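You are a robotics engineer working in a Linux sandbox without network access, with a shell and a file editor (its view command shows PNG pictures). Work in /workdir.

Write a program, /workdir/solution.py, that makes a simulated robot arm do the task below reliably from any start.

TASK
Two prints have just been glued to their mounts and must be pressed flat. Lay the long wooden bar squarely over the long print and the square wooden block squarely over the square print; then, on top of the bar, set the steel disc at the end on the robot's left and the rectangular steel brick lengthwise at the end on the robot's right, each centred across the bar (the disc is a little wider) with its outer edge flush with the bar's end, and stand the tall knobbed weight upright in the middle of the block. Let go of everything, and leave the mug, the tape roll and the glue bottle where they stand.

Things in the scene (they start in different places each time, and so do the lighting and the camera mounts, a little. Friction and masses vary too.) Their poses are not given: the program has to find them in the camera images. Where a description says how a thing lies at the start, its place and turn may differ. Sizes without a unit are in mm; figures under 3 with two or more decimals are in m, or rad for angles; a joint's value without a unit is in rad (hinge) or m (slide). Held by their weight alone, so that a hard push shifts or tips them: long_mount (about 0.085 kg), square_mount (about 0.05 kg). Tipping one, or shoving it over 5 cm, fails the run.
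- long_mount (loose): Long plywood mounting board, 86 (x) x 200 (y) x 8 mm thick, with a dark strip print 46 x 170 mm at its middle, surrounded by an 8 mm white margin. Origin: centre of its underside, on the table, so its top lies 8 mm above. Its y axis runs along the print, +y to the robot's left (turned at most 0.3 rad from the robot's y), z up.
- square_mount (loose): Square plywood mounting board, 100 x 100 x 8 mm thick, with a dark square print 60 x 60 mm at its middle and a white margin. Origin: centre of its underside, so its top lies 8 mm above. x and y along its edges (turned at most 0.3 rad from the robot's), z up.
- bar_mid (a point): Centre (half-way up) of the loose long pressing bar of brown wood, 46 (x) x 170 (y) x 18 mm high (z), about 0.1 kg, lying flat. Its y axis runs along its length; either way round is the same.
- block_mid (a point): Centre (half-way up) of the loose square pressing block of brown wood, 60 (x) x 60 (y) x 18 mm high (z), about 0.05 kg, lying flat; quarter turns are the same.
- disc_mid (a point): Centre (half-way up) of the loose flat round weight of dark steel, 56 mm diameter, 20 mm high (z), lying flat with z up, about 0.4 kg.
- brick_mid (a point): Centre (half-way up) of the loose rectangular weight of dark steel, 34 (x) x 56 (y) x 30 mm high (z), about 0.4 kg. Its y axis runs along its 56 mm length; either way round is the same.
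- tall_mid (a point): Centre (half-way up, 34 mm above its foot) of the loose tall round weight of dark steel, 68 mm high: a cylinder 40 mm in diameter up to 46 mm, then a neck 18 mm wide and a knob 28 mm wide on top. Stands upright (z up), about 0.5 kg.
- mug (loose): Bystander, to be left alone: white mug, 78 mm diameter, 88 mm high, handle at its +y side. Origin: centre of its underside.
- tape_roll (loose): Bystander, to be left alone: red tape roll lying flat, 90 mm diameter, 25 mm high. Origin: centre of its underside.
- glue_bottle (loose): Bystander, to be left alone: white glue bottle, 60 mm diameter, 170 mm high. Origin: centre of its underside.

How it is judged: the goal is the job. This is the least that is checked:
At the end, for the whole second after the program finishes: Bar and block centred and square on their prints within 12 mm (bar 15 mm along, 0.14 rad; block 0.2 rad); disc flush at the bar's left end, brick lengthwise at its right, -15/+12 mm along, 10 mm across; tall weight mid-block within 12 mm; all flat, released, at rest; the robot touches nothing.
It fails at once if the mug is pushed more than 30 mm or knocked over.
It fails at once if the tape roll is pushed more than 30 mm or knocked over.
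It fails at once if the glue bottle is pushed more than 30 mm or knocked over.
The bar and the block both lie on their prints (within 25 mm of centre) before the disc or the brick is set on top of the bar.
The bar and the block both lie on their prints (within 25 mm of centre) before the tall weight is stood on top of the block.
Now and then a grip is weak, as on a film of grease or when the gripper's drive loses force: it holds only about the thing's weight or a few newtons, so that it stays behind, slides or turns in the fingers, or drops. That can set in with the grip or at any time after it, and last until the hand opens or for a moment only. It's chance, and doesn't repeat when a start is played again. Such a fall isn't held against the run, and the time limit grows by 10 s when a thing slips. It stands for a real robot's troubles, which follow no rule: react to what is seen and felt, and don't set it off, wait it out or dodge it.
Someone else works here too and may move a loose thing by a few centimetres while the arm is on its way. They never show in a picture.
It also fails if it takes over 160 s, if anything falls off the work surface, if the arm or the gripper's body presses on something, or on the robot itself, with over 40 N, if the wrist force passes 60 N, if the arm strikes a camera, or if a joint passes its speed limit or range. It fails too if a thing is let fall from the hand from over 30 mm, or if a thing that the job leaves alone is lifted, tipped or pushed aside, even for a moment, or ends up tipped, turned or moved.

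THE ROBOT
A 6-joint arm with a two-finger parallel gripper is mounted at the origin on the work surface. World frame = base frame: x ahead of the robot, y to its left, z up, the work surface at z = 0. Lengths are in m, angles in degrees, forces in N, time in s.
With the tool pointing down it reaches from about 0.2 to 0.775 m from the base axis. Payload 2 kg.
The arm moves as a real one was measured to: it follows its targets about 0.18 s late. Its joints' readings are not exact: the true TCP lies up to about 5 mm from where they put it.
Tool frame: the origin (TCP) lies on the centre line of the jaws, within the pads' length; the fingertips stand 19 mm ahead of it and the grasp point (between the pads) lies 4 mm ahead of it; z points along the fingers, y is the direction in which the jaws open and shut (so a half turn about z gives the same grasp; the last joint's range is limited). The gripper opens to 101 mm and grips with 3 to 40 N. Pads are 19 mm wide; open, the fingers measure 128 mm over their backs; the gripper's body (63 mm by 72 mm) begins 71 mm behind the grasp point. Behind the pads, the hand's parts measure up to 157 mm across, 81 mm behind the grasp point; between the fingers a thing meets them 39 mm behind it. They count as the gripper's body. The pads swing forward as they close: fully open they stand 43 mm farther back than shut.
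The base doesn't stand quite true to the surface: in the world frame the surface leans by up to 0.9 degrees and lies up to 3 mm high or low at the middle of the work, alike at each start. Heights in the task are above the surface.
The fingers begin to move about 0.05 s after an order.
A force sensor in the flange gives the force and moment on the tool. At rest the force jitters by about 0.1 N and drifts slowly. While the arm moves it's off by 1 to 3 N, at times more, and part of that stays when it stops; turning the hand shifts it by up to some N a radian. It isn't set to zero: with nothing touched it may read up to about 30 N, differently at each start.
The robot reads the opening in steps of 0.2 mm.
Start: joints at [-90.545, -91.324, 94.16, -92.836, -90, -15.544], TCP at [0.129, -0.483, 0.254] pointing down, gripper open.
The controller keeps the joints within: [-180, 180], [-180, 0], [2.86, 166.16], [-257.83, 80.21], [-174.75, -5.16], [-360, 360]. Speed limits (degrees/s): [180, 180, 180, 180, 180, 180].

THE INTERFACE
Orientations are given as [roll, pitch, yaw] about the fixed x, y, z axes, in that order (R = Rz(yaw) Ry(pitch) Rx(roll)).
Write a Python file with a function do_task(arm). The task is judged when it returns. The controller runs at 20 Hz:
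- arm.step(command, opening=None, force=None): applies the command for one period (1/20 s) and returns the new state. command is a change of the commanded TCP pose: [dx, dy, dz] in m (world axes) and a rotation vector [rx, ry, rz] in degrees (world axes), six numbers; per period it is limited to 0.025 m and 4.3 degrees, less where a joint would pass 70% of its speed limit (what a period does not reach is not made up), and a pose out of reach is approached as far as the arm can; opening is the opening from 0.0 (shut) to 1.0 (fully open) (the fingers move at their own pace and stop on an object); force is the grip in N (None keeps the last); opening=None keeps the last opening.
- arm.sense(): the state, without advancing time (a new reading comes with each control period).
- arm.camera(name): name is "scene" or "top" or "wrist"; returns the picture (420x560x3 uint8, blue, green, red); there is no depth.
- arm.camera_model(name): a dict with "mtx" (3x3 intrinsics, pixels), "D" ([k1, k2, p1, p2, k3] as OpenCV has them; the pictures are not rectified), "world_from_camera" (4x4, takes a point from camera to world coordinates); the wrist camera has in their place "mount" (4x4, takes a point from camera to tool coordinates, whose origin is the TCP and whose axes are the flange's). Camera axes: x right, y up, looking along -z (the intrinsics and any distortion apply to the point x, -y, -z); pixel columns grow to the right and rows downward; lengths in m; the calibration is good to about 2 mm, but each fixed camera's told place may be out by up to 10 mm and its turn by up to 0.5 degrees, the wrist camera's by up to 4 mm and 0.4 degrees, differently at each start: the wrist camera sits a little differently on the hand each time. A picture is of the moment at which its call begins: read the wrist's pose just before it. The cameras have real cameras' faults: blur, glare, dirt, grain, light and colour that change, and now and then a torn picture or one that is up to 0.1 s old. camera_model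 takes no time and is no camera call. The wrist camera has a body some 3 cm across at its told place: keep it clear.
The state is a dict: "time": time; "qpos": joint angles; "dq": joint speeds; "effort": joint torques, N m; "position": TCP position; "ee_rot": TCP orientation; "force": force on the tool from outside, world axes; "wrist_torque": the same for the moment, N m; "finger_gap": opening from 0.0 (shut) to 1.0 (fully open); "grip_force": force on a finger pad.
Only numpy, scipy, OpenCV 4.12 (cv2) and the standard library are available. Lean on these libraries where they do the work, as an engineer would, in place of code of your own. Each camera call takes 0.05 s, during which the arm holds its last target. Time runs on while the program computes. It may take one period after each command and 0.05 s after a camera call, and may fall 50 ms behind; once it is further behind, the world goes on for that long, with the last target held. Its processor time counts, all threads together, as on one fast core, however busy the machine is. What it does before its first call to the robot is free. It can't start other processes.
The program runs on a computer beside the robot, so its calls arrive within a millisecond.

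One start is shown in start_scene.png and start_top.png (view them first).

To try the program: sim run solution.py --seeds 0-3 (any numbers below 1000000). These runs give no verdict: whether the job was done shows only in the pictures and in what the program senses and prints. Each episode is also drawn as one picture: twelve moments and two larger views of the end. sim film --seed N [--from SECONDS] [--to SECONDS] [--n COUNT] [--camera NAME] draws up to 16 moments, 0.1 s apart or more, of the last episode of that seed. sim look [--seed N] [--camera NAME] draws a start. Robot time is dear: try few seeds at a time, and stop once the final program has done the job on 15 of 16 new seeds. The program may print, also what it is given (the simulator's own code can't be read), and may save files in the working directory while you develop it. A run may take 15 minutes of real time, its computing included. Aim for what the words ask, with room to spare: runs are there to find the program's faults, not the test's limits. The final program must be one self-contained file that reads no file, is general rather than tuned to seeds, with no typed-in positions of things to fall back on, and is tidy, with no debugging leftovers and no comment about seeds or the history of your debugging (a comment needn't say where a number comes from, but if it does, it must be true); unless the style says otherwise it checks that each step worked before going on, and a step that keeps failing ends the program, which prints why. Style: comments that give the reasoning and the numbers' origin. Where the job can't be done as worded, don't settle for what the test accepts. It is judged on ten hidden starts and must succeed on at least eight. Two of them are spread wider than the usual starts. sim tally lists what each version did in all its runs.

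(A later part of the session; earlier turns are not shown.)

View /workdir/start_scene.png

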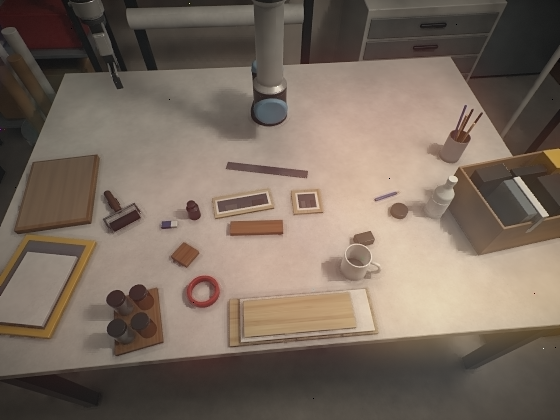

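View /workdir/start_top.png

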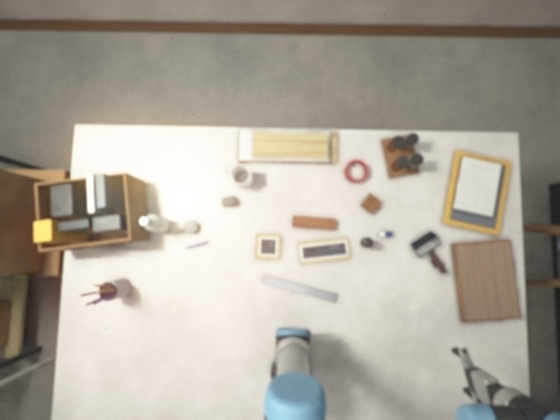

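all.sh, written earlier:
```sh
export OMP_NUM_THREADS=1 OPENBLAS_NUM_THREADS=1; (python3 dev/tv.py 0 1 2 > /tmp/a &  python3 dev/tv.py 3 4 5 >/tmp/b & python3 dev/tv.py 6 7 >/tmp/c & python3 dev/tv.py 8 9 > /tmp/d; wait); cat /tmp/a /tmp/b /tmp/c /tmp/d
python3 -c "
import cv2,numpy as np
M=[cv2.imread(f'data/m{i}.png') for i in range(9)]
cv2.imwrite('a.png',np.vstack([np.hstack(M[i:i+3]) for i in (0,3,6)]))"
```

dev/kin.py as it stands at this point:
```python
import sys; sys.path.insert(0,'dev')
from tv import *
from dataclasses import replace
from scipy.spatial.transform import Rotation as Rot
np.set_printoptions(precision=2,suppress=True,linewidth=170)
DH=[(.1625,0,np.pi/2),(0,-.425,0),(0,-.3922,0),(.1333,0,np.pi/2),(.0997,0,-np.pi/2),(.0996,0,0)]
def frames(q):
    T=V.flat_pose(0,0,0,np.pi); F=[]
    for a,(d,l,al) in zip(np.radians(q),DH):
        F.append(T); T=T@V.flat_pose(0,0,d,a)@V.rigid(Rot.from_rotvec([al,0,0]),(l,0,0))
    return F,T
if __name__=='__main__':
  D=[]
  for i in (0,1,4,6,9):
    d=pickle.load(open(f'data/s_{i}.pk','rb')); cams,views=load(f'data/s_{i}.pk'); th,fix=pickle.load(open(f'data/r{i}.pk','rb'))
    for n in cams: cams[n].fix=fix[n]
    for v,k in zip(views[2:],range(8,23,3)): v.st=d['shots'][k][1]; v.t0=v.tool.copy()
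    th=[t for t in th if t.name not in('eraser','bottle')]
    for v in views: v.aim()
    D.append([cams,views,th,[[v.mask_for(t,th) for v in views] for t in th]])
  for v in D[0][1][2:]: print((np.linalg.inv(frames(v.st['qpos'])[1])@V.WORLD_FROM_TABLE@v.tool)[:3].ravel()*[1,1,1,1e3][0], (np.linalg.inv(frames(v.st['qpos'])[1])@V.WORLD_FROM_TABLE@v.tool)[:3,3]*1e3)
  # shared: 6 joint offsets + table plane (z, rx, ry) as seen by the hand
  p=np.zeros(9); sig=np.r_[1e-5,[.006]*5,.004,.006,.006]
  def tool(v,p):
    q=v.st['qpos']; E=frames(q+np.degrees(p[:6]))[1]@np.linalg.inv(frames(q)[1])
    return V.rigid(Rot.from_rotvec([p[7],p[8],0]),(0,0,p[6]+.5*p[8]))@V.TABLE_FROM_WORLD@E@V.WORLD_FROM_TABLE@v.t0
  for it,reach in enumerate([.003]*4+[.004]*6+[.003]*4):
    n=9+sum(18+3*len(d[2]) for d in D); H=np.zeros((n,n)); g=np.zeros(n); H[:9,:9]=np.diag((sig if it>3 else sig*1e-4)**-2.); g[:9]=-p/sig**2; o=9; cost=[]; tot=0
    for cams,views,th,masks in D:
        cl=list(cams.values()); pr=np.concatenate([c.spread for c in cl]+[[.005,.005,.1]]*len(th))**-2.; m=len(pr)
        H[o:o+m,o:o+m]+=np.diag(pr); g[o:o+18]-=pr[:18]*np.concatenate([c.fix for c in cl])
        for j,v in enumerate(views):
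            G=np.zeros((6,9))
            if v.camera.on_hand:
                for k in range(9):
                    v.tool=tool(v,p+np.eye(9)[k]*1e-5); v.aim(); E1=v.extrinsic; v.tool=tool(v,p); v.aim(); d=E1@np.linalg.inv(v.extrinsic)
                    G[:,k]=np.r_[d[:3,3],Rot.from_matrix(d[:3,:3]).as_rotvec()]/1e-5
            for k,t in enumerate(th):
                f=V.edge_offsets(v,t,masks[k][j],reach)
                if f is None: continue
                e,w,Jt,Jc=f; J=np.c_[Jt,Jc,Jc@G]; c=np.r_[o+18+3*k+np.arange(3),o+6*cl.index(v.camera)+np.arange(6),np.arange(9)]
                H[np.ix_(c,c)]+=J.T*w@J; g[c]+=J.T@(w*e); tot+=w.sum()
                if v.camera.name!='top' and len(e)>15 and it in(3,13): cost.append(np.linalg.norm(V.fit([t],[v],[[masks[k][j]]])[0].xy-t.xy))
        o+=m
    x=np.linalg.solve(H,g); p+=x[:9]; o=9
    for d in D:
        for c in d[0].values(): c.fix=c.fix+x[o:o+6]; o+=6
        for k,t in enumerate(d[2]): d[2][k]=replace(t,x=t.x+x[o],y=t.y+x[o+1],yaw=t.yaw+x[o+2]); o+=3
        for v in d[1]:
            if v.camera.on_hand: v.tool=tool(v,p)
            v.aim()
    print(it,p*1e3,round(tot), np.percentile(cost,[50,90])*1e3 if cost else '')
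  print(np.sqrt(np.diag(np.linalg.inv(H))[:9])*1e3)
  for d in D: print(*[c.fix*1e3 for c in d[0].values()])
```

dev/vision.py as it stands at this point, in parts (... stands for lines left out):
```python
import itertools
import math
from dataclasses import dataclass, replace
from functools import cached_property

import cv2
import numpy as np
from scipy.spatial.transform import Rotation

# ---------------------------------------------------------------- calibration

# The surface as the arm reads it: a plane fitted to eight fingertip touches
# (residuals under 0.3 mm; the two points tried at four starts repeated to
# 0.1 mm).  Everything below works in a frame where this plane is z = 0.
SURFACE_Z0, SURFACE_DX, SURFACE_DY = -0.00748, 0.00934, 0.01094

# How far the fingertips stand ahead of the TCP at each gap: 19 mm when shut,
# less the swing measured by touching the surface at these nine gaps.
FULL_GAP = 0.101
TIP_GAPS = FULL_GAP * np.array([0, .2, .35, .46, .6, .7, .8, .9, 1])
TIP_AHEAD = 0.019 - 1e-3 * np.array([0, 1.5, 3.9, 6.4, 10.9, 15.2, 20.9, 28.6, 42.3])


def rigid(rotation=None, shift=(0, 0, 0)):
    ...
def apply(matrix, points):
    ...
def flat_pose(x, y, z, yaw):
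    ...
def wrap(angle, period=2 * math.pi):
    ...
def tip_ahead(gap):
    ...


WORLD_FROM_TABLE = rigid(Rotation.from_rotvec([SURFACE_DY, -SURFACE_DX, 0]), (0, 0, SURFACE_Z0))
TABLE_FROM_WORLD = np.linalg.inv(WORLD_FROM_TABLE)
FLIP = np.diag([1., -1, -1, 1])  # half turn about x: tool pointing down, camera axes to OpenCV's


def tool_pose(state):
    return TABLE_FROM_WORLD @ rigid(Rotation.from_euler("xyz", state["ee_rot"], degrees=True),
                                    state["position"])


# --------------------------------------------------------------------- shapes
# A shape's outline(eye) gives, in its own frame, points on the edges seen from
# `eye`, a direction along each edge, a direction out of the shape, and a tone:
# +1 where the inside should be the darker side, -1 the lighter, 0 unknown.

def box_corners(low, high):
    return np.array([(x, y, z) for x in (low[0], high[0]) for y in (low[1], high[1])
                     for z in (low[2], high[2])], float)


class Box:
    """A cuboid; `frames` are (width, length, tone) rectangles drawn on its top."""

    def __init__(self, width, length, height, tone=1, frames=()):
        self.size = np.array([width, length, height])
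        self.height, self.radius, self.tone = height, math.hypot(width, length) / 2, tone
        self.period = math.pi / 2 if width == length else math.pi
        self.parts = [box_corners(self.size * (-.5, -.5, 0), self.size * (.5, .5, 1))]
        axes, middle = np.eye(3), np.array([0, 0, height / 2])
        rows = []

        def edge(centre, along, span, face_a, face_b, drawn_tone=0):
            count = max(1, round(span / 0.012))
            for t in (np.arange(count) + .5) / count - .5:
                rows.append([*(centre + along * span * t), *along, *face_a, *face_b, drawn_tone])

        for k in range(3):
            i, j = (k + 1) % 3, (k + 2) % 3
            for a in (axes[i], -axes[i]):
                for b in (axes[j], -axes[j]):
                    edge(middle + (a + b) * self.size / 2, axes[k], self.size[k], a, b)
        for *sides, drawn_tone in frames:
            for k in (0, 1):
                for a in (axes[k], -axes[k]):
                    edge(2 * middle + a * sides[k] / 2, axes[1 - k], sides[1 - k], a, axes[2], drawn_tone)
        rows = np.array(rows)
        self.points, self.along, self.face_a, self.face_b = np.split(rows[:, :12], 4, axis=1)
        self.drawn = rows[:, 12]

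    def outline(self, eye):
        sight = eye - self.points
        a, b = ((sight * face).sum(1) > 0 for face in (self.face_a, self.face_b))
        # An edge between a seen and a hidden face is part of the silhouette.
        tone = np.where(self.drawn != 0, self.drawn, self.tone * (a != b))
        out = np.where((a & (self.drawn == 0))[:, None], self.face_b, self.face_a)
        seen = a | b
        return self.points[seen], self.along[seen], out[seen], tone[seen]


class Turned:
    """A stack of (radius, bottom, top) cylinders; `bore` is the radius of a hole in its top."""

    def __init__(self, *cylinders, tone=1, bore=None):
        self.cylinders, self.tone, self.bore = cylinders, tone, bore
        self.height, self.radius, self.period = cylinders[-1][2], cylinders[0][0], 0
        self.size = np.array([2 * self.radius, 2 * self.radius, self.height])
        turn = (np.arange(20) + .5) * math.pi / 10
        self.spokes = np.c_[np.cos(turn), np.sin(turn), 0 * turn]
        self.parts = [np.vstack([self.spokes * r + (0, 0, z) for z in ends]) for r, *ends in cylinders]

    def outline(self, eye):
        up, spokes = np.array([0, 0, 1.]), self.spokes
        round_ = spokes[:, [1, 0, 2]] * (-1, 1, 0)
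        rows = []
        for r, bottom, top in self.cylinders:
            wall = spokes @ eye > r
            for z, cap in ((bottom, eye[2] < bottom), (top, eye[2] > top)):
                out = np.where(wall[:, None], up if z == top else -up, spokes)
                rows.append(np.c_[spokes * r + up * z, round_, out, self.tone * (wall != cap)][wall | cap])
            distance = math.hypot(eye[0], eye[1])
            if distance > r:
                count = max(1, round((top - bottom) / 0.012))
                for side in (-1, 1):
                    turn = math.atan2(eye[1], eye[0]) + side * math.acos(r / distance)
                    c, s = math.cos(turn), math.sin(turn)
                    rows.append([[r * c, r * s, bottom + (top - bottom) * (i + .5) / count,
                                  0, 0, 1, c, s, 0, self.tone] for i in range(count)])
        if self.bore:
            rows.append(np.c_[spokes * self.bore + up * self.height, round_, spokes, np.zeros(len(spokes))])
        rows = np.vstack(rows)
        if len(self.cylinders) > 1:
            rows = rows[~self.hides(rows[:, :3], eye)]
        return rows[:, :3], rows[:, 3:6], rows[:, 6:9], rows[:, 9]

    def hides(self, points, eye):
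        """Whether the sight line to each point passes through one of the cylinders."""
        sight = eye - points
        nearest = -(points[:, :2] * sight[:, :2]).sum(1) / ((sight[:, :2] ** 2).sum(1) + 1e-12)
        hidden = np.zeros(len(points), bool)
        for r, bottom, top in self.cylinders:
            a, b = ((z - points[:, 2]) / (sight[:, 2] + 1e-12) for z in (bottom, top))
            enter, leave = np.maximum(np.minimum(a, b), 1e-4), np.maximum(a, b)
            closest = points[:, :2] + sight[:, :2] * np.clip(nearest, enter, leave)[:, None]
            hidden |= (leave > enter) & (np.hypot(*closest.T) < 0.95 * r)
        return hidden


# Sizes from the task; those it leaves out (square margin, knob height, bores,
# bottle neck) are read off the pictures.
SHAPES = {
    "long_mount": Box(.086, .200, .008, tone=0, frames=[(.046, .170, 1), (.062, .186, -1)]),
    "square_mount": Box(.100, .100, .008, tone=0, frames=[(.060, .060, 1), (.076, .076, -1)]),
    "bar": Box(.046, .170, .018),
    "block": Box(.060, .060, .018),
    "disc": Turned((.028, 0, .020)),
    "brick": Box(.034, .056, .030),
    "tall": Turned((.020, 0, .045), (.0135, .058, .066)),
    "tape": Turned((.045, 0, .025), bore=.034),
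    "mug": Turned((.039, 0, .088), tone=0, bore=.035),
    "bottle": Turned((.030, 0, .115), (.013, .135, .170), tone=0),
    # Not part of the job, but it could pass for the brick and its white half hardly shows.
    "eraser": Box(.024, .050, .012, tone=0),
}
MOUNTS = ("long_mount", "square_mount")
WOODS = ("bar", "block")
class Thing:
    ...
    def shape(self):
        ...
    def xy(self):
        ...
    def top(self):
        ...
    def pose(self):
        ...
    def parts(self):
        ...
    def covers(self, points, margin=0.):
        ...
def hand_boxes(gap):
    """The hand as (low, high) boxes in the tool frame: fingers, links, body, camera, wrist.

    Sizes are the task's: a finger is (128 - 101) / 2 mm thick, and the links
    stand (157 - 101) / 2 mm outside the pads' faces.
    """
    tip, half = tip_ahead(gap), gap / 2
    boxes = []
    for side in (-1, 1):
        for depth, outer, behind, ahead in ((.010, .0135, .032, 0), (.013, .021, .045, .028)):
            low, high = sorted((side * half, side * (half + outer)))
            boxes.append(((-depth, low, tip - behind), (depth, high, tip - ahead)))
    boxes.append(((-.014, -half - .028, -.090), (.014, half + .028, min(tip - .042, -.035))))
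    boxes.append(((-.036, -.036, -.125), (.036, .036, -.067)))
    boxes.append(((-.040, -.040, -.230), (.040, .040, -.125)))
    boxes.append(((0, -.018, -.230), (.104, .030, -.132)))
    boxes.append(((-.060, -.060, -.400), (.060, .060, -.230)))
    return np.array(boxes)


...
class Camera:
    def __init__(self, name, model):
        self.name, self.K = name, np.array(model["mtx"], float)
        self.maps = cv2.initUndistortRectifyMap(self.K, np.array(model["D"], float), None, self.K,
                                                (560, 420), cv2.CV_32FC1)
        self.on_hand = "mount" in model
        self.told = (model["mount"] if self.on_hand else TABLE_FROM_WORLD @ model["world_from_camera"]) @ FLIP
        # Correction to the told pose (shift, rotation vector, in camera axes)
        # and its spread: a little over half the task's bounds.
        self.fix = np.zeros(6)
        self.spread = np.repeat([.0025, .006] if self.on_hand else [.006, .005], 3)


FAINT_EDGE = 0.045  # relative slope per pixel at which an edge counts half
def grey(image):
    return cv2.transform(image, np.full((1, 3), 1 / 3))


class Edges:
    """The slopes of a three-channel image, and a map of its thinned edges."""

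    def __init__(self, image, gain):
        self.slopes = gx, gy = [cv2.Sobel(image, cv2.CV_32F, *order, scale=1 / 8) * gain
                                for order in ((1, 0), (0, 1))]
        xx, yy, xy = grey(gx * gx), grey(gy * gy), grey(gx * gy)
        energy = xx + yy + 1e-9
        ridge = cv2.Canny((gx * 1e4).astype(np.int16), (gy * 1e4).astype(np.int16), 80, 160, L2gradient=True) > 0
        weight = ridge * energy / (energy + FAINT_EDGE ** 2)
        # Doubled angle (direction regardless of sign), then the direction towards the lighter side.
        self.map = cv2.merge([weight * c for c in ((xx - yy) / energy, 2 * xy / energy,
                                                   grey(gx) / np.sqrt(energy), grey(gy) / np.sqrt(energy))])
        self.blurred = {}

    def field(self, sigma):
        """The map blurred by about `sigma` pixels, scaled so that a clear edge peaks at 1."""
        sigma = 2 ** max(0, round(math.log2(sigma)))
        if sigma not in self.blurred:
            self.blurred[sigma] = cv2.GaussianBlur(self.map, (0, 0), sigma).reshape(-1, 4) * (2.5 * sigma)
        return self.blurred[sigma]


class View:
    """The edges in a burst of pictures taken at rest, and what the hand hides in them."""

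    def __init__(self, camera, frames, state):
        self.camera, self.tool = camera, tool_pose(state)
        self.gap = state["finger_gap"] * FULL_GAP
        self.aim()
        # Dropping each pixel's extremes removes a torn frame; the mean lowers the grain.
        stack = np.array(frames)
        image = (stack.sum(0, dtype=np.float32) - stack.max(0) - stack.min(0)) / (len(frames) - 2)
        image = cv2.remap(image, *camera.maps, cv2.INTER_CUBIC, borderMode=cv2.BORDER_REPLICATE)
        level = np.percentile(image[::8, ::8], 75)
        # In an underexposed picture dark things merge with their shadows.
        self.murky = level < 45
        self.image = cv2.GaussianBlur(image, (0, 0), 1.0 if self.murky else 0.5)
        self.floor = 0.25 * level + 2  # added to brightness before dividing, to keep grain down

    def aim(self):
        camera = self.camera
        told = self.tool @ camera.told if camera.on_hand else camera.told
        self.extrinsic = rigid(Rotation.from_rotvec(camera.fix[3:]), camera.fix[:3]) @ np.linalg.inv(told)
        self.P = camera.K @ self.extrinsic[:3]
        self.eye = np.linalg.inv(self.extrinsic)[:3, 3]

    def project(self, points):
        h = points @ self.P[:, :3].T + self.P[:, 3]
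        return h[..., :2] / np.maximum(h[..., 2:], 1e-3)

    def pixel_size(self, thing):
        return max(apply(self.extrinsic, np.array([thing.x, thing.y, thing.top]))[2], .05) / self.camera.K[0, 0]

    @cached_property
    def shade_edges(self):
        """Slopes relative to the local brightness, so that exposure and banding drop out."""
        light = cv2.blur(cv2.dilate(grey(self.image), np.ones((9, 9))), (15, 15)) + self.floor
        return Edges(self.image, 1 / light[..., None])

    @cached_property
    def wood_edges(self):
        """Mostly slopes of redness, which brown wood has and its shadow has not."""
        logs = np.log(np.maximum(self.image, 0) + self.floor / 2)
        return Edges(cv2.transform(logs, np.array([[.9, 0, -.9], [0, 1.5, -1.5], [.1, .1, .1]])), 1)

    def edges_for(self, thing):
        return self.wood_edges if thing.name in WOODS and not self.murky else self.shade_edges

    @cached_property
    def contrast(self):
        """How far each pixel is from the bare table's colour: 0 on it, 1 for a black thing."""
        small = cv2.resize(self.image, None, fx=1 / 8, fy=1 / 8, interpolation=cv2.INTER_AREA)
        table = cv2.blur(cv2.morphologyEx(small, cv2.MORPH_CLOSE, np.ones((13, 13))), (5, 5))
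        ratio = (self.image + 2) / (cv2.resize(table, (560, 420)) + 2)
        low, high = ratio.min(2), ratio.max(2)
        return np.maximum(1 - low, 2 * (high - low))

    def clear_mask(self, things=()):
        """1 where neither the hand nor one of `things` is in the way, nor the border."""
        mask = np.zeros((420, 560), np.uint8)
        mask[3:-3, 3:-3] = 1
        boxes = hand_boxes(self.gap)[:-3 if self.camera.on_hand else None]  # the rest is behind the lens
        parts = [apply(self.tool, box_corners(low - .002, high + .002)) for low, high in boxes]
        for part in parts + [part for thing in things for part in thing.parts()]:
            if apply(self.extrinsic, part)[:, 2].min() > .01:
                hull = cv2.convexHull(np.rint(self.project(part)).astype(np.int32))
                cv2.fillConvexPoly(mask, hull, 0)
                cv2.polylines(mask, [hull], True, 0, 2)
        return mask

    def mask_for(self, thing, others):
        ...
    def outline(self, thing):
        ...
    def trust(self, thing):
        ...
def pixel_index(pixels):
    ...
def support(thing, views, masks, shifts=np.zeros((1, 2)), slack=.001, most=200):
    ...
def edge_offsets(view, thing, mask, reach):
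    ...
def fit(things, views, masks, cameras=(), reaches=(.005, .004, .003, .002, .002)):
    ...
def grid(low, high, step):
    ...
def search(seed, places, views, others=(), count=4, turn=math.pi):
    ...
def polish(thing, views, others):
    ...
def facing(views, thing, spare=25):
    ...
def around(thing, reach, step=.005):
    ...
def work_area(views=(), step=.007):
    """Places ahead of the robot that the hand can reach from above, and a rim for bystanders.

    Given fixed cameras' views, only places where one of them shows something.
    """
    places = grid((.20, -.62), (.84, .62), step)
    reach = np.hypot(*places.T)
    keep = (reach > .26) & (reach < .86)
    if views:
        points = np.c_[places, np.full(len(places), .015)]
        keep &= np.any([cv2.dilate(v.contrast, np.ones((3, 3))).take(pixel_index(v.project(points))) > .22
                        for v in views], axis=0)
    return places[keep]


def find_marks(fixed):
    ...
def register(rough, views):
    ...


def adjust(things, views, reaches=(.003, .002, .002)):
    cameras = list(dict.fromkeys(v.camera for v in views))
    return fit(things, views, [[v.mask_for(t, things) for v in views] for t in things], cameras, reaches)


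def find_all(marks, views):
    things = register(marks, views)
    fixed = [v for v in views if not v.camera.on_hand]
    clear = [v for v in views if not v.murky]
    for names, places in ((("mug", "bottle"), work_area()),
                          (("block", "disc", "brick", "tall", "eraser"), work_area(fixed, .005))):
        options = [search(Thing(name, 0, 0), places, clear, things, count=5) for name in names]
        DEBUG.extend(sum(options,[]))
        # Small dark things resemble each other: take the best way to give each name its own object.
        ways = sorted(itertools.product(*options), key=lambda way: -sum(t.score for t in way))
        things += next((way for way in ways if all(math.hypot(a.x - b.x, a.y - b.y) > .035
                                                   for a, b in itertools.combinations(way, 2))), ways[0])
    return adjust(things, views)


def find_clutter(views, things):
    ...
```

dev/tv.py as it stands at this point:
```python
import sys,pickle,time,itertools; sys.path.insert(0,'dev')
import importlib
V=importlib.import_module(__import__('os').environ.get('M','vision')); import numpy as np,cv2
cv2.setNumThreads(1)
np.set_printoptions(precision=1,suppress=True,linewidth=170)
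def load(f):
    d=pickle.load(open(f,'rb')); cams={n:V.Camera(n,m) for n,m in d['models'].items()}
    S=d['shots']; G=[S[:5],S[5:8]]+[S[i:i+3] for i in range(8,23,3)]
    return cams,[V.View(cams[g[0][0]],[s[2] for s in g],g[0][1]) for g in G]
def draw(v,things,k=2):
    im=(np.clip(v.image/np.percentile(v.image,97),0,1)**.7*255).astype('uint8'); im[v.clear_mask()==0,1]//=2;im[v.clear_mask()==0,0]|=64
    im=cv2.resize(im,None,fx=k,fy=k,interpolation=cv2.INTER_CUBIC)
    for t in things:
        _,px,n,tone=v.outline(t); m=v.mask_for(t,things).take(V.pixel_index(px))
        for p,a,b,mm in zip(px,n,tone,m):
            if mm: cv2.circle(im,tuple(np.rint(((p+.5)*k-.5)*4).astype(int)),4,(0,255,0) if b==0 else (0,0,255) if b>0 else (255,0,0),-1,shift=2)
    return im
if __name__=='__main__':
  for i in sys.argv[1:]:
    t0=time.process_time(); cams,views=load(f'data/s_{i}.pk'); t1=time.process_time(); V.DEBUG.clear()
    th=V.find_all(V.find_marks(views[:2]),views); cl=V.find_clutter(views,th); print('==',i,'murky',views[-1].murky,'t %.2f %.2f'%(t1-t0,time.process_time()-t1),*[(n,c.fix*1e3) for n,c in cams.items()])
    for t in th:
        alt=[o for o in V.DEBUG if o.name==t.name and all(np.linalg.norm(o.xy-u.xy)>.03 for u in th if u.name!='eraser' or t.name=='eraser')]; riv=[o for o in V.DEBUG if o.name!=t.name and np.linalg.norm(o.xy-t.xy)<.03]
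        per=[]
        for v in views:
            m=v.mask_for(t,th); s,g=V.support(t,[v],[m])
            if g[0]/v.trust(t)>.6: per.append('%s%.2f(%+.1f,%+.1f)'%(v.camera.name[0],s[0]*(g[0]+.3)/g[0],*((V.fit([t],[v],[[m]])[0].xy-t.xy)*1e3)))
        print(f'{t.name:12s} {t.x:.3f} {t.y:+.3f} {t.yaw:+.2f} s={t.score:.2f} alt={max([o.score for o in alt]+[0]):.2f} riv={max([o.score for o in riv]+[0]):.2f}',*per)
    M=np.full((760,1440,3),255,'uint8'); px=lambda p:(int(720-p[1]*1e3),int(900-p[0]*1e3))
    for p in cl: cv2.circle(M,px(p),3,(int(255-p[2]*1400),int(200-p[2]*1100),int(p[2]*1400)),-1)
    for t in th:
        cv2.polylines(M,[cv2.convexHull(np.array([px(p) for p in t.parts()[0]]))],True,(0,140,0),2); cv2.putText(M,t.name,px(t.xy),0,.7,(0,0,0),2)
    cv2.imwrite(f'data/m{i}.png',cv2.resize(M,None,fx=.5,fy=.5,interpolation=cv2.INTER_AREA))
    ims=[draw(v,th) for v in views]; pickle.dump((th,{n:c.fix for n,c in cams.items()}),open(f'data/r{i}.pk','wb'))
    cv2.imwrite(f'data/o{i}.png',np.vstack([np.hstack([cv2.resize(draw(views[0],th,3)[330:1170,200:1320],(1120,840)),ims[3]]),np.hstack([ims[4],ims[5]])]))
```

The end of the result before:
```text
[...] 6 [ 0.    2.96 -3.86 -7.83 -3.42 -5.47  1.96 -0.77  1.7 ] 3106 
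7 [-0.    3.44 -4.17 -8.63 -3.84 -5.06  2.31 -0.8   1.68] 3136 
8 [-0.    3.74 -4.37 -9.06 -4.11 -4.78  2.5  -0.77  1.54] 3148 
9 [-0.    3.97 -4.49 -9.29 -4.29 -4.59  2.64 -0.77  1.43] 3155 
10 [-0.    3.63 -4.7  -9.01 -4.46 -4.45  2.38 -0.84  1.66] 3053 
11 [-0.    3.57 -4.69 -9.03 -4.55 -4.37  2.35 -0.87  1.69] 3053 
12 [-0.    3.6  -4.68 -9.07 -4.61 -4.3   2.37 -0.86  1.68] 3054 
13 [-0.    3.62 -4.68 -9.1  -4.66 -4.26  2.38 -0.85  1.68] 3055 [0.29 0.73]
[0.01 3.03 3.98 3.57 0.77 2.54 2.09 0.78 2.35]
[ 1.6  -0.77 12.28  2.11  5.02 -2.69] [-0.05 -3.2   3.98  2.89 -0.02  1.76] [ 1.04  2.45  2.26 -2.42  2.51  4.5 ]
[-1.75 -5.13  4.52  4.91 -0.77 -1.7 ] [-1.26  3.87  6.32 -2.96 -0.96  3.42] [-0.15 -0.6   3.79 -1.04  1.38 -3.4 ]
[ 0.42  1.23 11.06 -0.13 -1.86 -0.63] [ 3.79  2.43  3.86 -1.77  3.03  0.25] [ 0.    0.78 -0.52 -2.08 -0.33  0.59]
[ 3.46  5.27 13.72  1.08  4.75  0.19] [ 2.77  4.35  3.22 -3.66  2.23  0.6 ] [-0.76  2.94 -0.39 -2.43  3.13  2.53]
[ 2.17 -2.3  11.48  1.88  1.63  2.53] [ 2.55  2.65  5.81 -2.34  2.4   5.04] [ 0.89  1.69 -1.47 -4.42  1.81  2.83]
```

```bash
cd /workdir; python3 - <<'E'
s=open('dev/kin.py').read()
s=s.replace("  # shared","""  from scipy.optimize import least_squares
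  from types import SimpleNamespace as NS
  TO=np.linalg.inv(frames(D[0][1][4].st['qpos'])[1])@V.WORLD_FROM_TABLE@D[0][1][4].tool
  touches=[]
  for x,y,z in [(.25,.28,16.78),(.22,-.3,10.25),(.33,.33,18.25),(.62,.12,18.48),(.68,-.05,17.25),(.62,-.22,14.9),(.3,-.35,10.66),(.6,.36,21.3)]:
    T=V.flat_pose(x,y,z/1e3,0)@V.FLIP
    q=least_squares(lambda q:(frames(q)[1]@TO-T)[:3].ravel(),[0,-80,110,-120,-90,0]).x
    touches.append(NS(st={'qpos':q},t0=V.TABLE_FROM_WORLD@T))
  tz=lambda p:np.array([V.apply(tool(v,p),np.array([0,0,.019]))[2] for v in touches])
  # shared""")
s=s.replace("    x=np.linalg.solve","    J=np.array([(tz(p+e*1e-5)-tz(p))/1e-5 for e in np.eye(9)]).T; H[:9,:9]+=J.T@J/1e-4**2; g[:9]-=J.T@tz(p)/1e-4**2\n    x=np.linalg.solve")
s+="""  print(tz(p)*1e3); W=V.WORLD_FROM_TABLE@np.linalg.inv(V.rigid(Rot.from_rotvec([p[7],p[8],0]),(0,0,p[6]+.5*p[8]))); print('plane',W[2,3]*1e3,W[2,0]*1e3,W[2,1]*1e3,[ (tool(v,p)[:3,3]-tool(v,np.r_[[0]*6,p[6:]])[:3,3])*1e3 for v in touches])
"""
open('dev/kin.py','w').write(s)
E
python3 dev/kin.py | tail -12
```

```text
10 [-0.    4.56 -8.41 -5.07 -4.86 -4.41 -1.51  0.05 -2.28] 3035 
11 [-0.    4.55 -8.37 -5.1  -4.94 -4.34 -1.51  0.06 -2.28] 3036 
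12 [-0.    4.55 -8.37 -5.11 -5.   -4.29 -1.51  0.06 -2.28] 3036 
13 [-0.    4.55 -8.37 -5.12 -5.04 -4.26 -1.51  0.06 -2.28] 3036 [0.31 0.78]
[0.01 1.2  2.32 1.88 0.77 2.54 0.17 0.14 0.63]
[ 1.86 -0.21 10.79  2.19  4.96 -2.81] [-0.13 -3.4   3.79  3.04 -0.13  1.8 ] [ 1.22  2.19  4.3  -1.05  2.17  4.22]
[-1.33 -4.79  2.96  4.82 -0.94 -1.74] [-1.37  3.57  6.09 -2.71 -1.1   3.3 ] [ 0.04 -0.92  5.78  0.19  1.02 -3.61]
[ 0.59  1.71  9.56 -0.1  -1.89 -0.69] [ 3.71  2.13  3.25 -1.56  3.01  0.2 ] [ 0.22  0.59  1.59 -0.59 -0.68  0.33]
[ 3.97  5.72 12.12  1.08  4.49  0.19] [ 2.72  4.    2.64 -3.35  2.2   0.36] [-0.52  2.58  1.6  -1.31  2.67  2.25]
[ 2.43 -1.99 10.04  1.76  1.52  2.43] [ 2.55  2.35  5.63 -2.09  2.4   5.07] [ 0.96  1.54  0.56 -2.83  1.64  2.65]
[ 0.01  0.01 -0.06 -0.08  0.   -0.    0.04  0.09]
plane -4.829278941997777 7.063144098250034 10.883398976681264 [array([5.8 , 1.24, 2.22]), array([0.59, 1.54, 2.22]), array([5.77, 1.33, 1.79]), array([ 5.31, -1.69,  1.3 ]), array([ 4.56, -2.89,  1.18]), array([ 3.68, -4.07,  1.25]), array([ 0.86, -5.85,  1.86]), array([5.33, 0.26, 1.12])]
```

```bash
cd /workdir; python3 - <<'E'
s=open('dev/vision.py').read()
def rep(a,b):
    global s
    assert s.count(a)==1,a
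    s=s.replace(a,b)
a=s.index('# The surface as the arm'); b=s.index('# How far the fingertips')
s=s[:a]+'''# What stays the same at every start: the errors of the joints' readings (rad)
# and the plane of the surface, z = Z0 + DX x + DY y.  Both were fitted together
# to wrist pictures and to eight fingertip touches on the surface.  Everything
# below works in a frame in which that plane is z = 0.
JOINT_ERRORS = np.array([0, 4.55, -8.37, -5.12, -5.04, -4.26]) * 1e-3
SURFACE_Z0, SURFACE_DX, SURFACE_DY = -0.00483, 0.00706, 0.01088

# Denavit-Hartenberg (d, a, alpha) of a UR5e, which gives the reported TCP to
# within 1 mm; it serves only to turn the joint errors into a tool correction.
LINKS = [(.1625, 0, 90), (0, -.425, 0), (0, -.3922, 0), (.1333, 0, 90), (.0997, 0, -90), (.0996, 0, 0)]

'''+s[b:]
a=s.index('def tool_pose'); b=s.index('# --------------------------------------------------------------------- shapes')
s=s[:a]+'''LINK_POSES = [rigid(Rotation.from_euler("x", twist, degrees=True), (a, 0, d)) for d, a, twist in LINKS]


def flange_pose(joints):
    pose = flat_pose(0, 0, 0, math.pi)
    for angle, link in zip(joints, LINK_POSES):
        pose = pose @ flat_pose(0, 0, 0, angle) @ link
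    return pose


def table_from_reported(state):
    """Takes a tool pose as the controller counts it to the true one above the surface."""
    joints = np.radians(state["qpos"])
    return TABLE_FROM_WORLD @ flange_pose(joints + JOINT_ERRORS) @ np.linalg.inv(flange_pose(joints))


def reported_pose(state):
    return rigid(Rotation.from_euler("xyz", state["ee_rot"], degrees=True), state["position"])


def tool_pose(state):
    return table_from_reported(state) @ reported_pose(state)


'''+s[b:]
rep("[.0025, .006] if","[.0025, .004] if")
rep("((-.036, -.036, -.125), (.036, .036, -.067))","((-.032, -.036, -.125), (.032, .036, -.067))")
rep("((-.040, -.040, -.230), (.040, .040, -.125))","((-.038, -.038, -.230), (.038, .038, -.125))")
# contrast -> also colour
a=s.index('    @cached_property\n    def contrast'); b=s.index('    def clear_mask')
s=s[:a]+'''    @cached_property
    def albedo(self):
        """Each pixel's colour as a share of the bare table's around it."""
        small = cv2.resize(self.image, None, fx=1 / 8, fy=1 / 8, interpolation=cv2.INTER_AREA)
        table = cv2.blur(cv2.morphologyEx(small, cv2.MORPH_CLOSE, np.ones((13, 13))), (5, 5))
        return cv2.split((self.image + 2) / (cv2.resize(table, (560, 420)) + 2))

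    @cached_property
    def contrast(self):
        """Darkness plus twice the tint: about 0.3 for a shadow, which has no tint, and more for things."""
        low, high = np.minimum.reduce(self.albedo), np.maximum.reduce(self.albedo)
        return 1 - high + 2 * (high - low)

'''+s[b:]
a=s.index('def find_all'); 
s=s[:a]+'''def solidity(thing, views, others):
    """How much the thing's silhouette stands out from a band around it, from 0 to about 1."""
    values = []
    for view in facing(views, thing, -20):
        inside = np.zeros((420, 560), np.uint8)
        for part in thing.parts():
            cv2.fillConvexPoly(inside, cv2.convexHull(np.rint(view.project(part)).astype(np.int32)), 1)
        width = 2 * round(.008 / view.pixel_size(thing)) + 1
        clear = view.mask_for(thing, others)
        band = (cv2.dilate(inside, np.ones((width, width))) - inside) * clear
        if band.any() and (inside * clear).any():
            marked = np.minimum(view.contrast / .45, 1)
            values.append(cv2.mean(marked, inside * clear)[0] - cv2.mean(marked, band)[0])
    return np.mean(values or [0])


def find_all(marks, views):
    things = register(marks, views)
    fixed = [v for v in views if not v.camera.on_hand]
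    clear = [v for v in views if not v.murky]
    for name in ("mug", "bottle"):
        things.append(search(Thing(name, 0, 0), work_area(), clear, things, count=3)[0])
    # Small dark things resemble each other and the clutter: weigh their area as
    # well as their edges, and take the best way to give each name its own object.
    places = work_area(fixed, .006)
    options = [[replace(t, score=t.score + .5 * solidity(t, clear, things))
                for t in search(Thing(name, 0, 0), places, clear, things, count=5)]
               for name in ("block", "disc", "brick", "tall")]
    DEBUG.extend(sum(options,[]))
    ways = [way for way in itertools.product(*options)
            if all(math.hypot(a.x - b.x, a.y - b.y) > .035 for a, b in itertools.combinations(way, 2))]
    if not ways:
        raise GiveUp("cannot tell the block and the three weights apart")
    return adjust(things + list(max(ways, key=lambda way: sum(t.score for t in way))), views)


def find_clutter(views, things):
    """(x, y, top) points of whatever else stands on the table.

    A place counts up to the height at which two or more views still agree that
    something is there; shadows, which lie flat and have no tint, mostly do not.
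    """
    places = grid((.22, -.70), (.88, .70), .005)
    for thing in things:
        places = places[~thing.covers(places, .006)]
    views = [v for v in views if not v.murky]
    masks = [v.clear_mask(things) for v in views]
    points = []
    for height, top in ((.006, .013), (.025, .045), (.060, .090), (.100, .130), (.140, .180)):
        index = [pixel_index(v.project(np.c_[places, np.full(len(places), height)])) for v in views]
        seen = np.array([m.take(i) > 0 for m, i in zip(masks, index)])
        level = np.ma.array([np.minimum(v.contrast.take(i), .8) for v, i in zip(views, index)], mask=~seen)
        keep = level.mean(0).filled(0) > .45
        if points:
            keep &= (level.min(0).filled(0) > .45) & (seen.sum(0) > 1)
        places = places[keep]
        points.append(np.c_[places, np.full(len(places), top)])
    return np.vstack(points)
DEBUG=[]
'''
rep('''    # Not part of the job, but it could pass for the brick and its white half hardly shows.
    "eraser": Box(.024, .050, .012, tone=0),
''','')
rep("take(pixel_index(v.project(points))) > .22","take(pixel_index(v.project(points))) > .3")
rep("# ---------------------------------------------------------------- calibration",'''
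class GiveUp(Exception):
    """A step keeps failing; the message says which."""


# ---------------------------------------------------------------- calibration''')
open('dev/vision.py','w').write(s)
s=open('dev/tv.py').read()
rep("s={t.score:.2f} alt","s={t.score:.2f}/{max([o.score for o in V.DEBUG if o.name==t.name and np.linalg.norm(o.xy-t.xy)<.01]+[0]):.2f} alt")
open('dev/tv.py','w').write(s)
E
bash dev/all.sh > /tmp/all; grep -vE "mount|tape|mug" /tmp/all | cut -c1-170 | sed 's/ t[-0-9.]*(.*//'
```

View /workdir/a.png

```text
== 0 murky False t 0.26 14.49 ('scene', array([ 1.8, -0.1, 11.2,  1.6,  5.1, -2.6])) ('top', array([-0.1, -3. ,  2.4,  2.4,  0.3,  2.6])) ('wrist', array([ 1.4,  2.2,  4.
bar          0.684 +0.050 -0.03 s=0.59/0.00 alt=0.00 riv=0.00 s0.58(-0.4,-0.3)
bottle       0.565 +0.513 +0.00 s=0.43/0.00 alt=0.00 riv=0.00 s0.44(+0.4,-0.1)
block        0.650 -0.306 +0.66 s=0.74/0.95 alt=0.33 riv=0.51 s0.73(+0.7,+0.0)
disc         0.356 +0.430 +0.00 s=0.62/0.89 alt=0.40 riv=0.67 s0.74(+0.4,-0.0)
brick        0.526 +0.441 +0.92 s=0.47/0.60 alt=0.45 riv=0.35 s0.60(-0.2,+0.0)
tall         0.413 -0.397 +0.00 s=0.54/0.81 alt=0.27 riv=0.53 s0.59(+1.0,+0.8)
== 1 murky False t 0.29 11.32 ('scene', array([-1.6, -4.9,  3.8,  4. , -0.8, -1.6])) ('top', array([-1.9,  4.1,  4.5, -3.3, -1.4,  2.2])) ('wrist', array([ 0. , -0.8,  5.
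bar          0.656 -0.055 -0.03 s=0.55/0.00 alt=0.00 riv=0.00 s0.48(-0.4,+0.1)
bottle       0.544 +0.494 +0.00 s=0.27/0.00 alt=0.00 riv=0.00 s0.27(-0.2,-0.0)
block        0.486 -0.446 +0.66 s=0.71/0.93 alt=0.26 riv=0.58 s0.66(+0.3,-0.1)
disc         0.462 -0.310 +0.00 s=0.71/0.99 alt=0.38 riv=0.31 s0.83(-0.3,+0.1)
brick        0.503 +0.330 +1.36 s=0.66/0.89 alt=0.00 riv=0.44 s0.71(-0.2,-0.0)
tall         0.466 +0.446 +0.00 s=0.49/0.76 alt=0.00 riv=0.54 s0.58(+0.4,-0.0)
== 2 murky True t 0.14 7.56 ('scene', array([-2.2,  0.7,  2.3,  1.6, -3.2, -1.7])) ('top', array([-0.6,  1. ,  4.6, -0.7, -0.5,  3.5])) ('wrist', array([ 1. , -1.9,  3.3,
bar          0.678 -0.042 -0.03 s=0.45/0.00 alt=0.00 riv=0.00 s0.59(+0.2,-0.1)
bottle       0.478 +0.471 +0.00 s=0.38/0.00 alt=0.00 riv=0.00 s0.47(-0.2,+0.1)
block        0.608 -0.364 -0.12 s=0.40/0.71 alt=0.32 riv=0.00 s0.55(+0.0,-0.3)
disc         0.333 +0.340 +0.00 s=0.59/0.89 alt=0.44 riv=0.66 s0.74(-0.3,+0.2)
brick        0.400 -0.372 -1.50 s=0.56/0.88 alt=0.00 riv=0.55 s0.75(+0.1,-0.0)
tall         0.653 +0.280 +0.00 s=0.40/0.71 alt=0.39 riv=0.65 s0.51(-0.0,-0.1)
== 3 murky True t 0.24 8.74 ('scene', array([-1. ,  4.5,  4.4, -1.6,  1. , -2.2])) ('top', array([-4.8,  3.2,  3.6, -2.2, -4.6,  0.8])) ('wrist', array([-1.5,  1.1,  1.7,
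bar          0.565 -0.062 -0.07 s=0.43/0.00 alt=0.00 riv=0.00 s0.53(+0.1,-0.0)
bottle       0.525 +0.510 +0.00 s=0.35/0.00 alt=0.00 riv=0.00 s0.44(+0.3,-0.2)
block        0.529 +0.393 -0.51 s=0.41/0.70 alt=0.32 riv=0.61 s0.50(+0.2,-0.1)
disc         0.516 +0.286 +0.00 s=0.49/0.73 alt=0.37 riv=0.00 s0.59(-0.6,-0.2)
brick        0.510 -0.313 -1.08 s=0.51/0.84 alt=0.00 riv=0.53 s0.74(+0.3,-0.1)
tall         0.433 -0.356 +0.00 s=0.47/0.72 alt=0.38 riv=0.65 s0.65(-0.0,-0.0)
== 4 murky False t 0.31 12.17 ('scene', array([ 0.2,  1.8,  9.9, -0.7, -1.5, -0.6])) ('top', array([ 4.1,  2. ,  2.3, -1.6,  3.1,  0.6])) ('wrist', array([ 0.1,  0.7,  1.
bar          0.628 -0.007 -0.03 s=0.60/0.00 alt=0.00 riv=0.00 s0.58(+0.2,-0.2)
bottle       0.531 +0.509 +0.00 s=0.39/0.00 alt=0.00 riv=0.00 s0.42(+0.2,+0.1)
block        0.341 +0.371 -0.30 s=0.54/0.79 alt=0.00 riv=0.52 s0.60(+0.6,-1.1)
disc         0.410 -0.390 +0.00 s=0.74/1.03 alt=0.00 riv=0.53 s0.85(+0.2,+0.2)
brick        0.498 -0.413 -0.67 s=0.81/1.09 alt=0.00 riv=0.56 s0.81(+0.1,-0.1)
tall         0.570 +0.424 +0.00 s=0.50/0.72 alt=0.00 riv=0.55 s0.60(-0.1,+0.0)
== 5 murky True t 0.16 6.78 ('scene', array([-1.1,  3.6,  8.8, -3.4,  0.6,  1.3])) ('top', array([-4.6,  1.6,  4.9, -0.9, -4.1,  1. ])) ('wrist', array([-0.2, -0.3, -0. ,
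bar          0.632 -0.085 -0.17 s=0.45/0.00 alt=0.00 riv=0.00 s0.54(-0.2,+0.2)
bottle       0.550 +0.483 +0.00 s=0.29/0.00 alt=0.00 riv=0.00 s0.36(+0.0,+0.1)
block        0.380 +0.423 -0.03 s=0.38/0.65 alt=0.00 riv=0.45 s0.48(-0.2,+0.5)
disc         0.382 -0.338 +0.00 s=0.62/0.93 alt=0.00 riv=0.65 s0.76(+0.2,-0.1)
brick        0.505 +0.270 -0.41 s=0.50/0.80 alt=0.64 riv=0.64 s0.64(-0.2,+0.1)
tall         0.570 -0.248 +0.00 s=0.45/0.77 alt=0.42 riv=0.62 s0.56(-0.2,+0.1)
== 6 murky False t 0.27 13.63 ('scene', array([ 3.6,  5.3, 12.2,  0. ,  4.9, -0.2])) ('top', array([ 2.6,  3.7,  3.6, -3.2,  2.2,  1.1])) ('wrist', array([-0.3,  2.6,  1.
bar          0.718 -0.073 -0.15 s=0.63/0.00 alt=0.00 riv=0.00 s0.56(+0.2,+0.0)
bottle       0.558 +0.514 +0.00 s=0.30/0.00 alt=0.00 riv=0.00 s0.35(+0.1,+0.2)
block        0.538 -0.393 +0.23 s=0.56/0.81 alt=0.30 riv=0.00 s0.50(+0.3,+1.1)
disc         0.470 +0.289 +0.00 s=0.72/0.97 alt=0.38 riv=0.49 s0.79(+0.1,-0.3)
brick        0.629 -0.318 -0.68 s=0.67/0.89 alt=0.49 riv=0.48 s0.71(+0.5,+0.2)
tall         0.592 +0.410 +0.00 s=0.53/0.79 alt=0.35 riv=0.56 s0.61(-0.0,-0.0)
== 7 murky True t 0.27 8.01 ('scene', array([-2.4,  0.4,  3.7, -2.6, -1. ,  5.4])) ('top', array([ 2.3,  0.7, -0.4, -0.2,  2.7, -1.6])) ('wrist', array([ 0.3,  1. ,  1.2,
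bar          0.596 +0.025 -0.09 s=0.47/0.00 alt=0.00 riv=0.00 s0.63(+0.1,+0.1)
bottle       0.541 +0.497 +0.00 s=0.32/0.00 alt=0.00 riv=0.00 s0.39(+0.2,-0.2)
block        0.614 +0.290 +0.45 s=0.49/0.88 alt=0.00 riv=0.52 s0.78(+0.4,-0.2)
disc         0.379 +0.443 +0.00 s=0.64/0.69 alt=0.00 riv=0.44 s0.83(-0.0,+0.2)
brick        0.397 -0.414 +0.22 s=0.49/0.65 alt=0.00 riv=0.56 s0.65(+0.1,+0.0)
tall         0.502 -0.465 +0.00 s=0.46/0.70 alt=0.42 riv=0.68 s0.59(-0.1,+0.1)
== 8 murky True t 0.28 8.51 ('scene', array([ 1.6, -3.4,  9. ,  3.8,  1.6,  0.6])) ('top', array([ 1.7,  3.8,  2.4, -3.2,  1.3,  3.3])) ('wrist', array([ 0.8, -0.2,  3.2,
bar          0.696 +0.035 -0.01 s=0.46/0.00 alt=0.00 riv=0.00 s0.59(-0.1,-0.1)
bottle       0.535 +0.469 +0.00 s=0.30/0.00 alt=0.00 riv=0.00 s0.40(+0.0,-0.0)
block        0.409 -0.438 -0.14 s=0.37/0.66 alt=0.00 riv=0.00 s0.50(-0.7,-0.1)
disc         0.553 -0.312 +0.00 s=0.63/0.94 alt=0.49 riv=0.57 s0.80(+0.2,+0.2)
brick        0.551 +0.389 -1.41 s=0.48/0.74 alt=0.48 riv=0.56 s0.64(-0.1,+0.2)
tall         0.409 +0.269 +0.00 s=0.49/0.74 alt=0.34 riv=0.61 s0.60(-0.0,+0.1)
== 9 murky False t 0.36 11.78 ('scene', array([ 1.9, -2.3, 10.5,  0.8,  2. ,  2. ])) ('top', array([ 2.3,  2.3,  4.7, -2.5,  2.3,  4.8])) ('wrist', array([ 1.1,  1.8,  0.
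bar          0.632 -0.072 -0.19 s=0.57/0.00 alt=0.00 riv=0.00 s0.57(+0.0,-0.0)
bottle       0.561 +0.523 +0.00 s=0.33/0.00 alt=0.00 riv=0.00 s0.42(+0.4,-0.1)
block        0.357 -0.244 +0.08 s=0.49/0.81 alt=0.28 riv=0.56 s0.55(-0.1,+0.0)
disc         0.604 +0.394 +0.00 s=0.75/1.00 alt=0.00 riv=0.57 s0.84(+0.7,-0.4)
brick        0.499 -0.284 +1.12 s=0.67/0.99 alt=0.00 riv=0.59 s0.71(-0.2,+0.2)
tall         0.491 +0.308 +0.00 s=0.58/0.86 alt=0.32 riv=0.58 s0.64(+0.1,+0.0)
```

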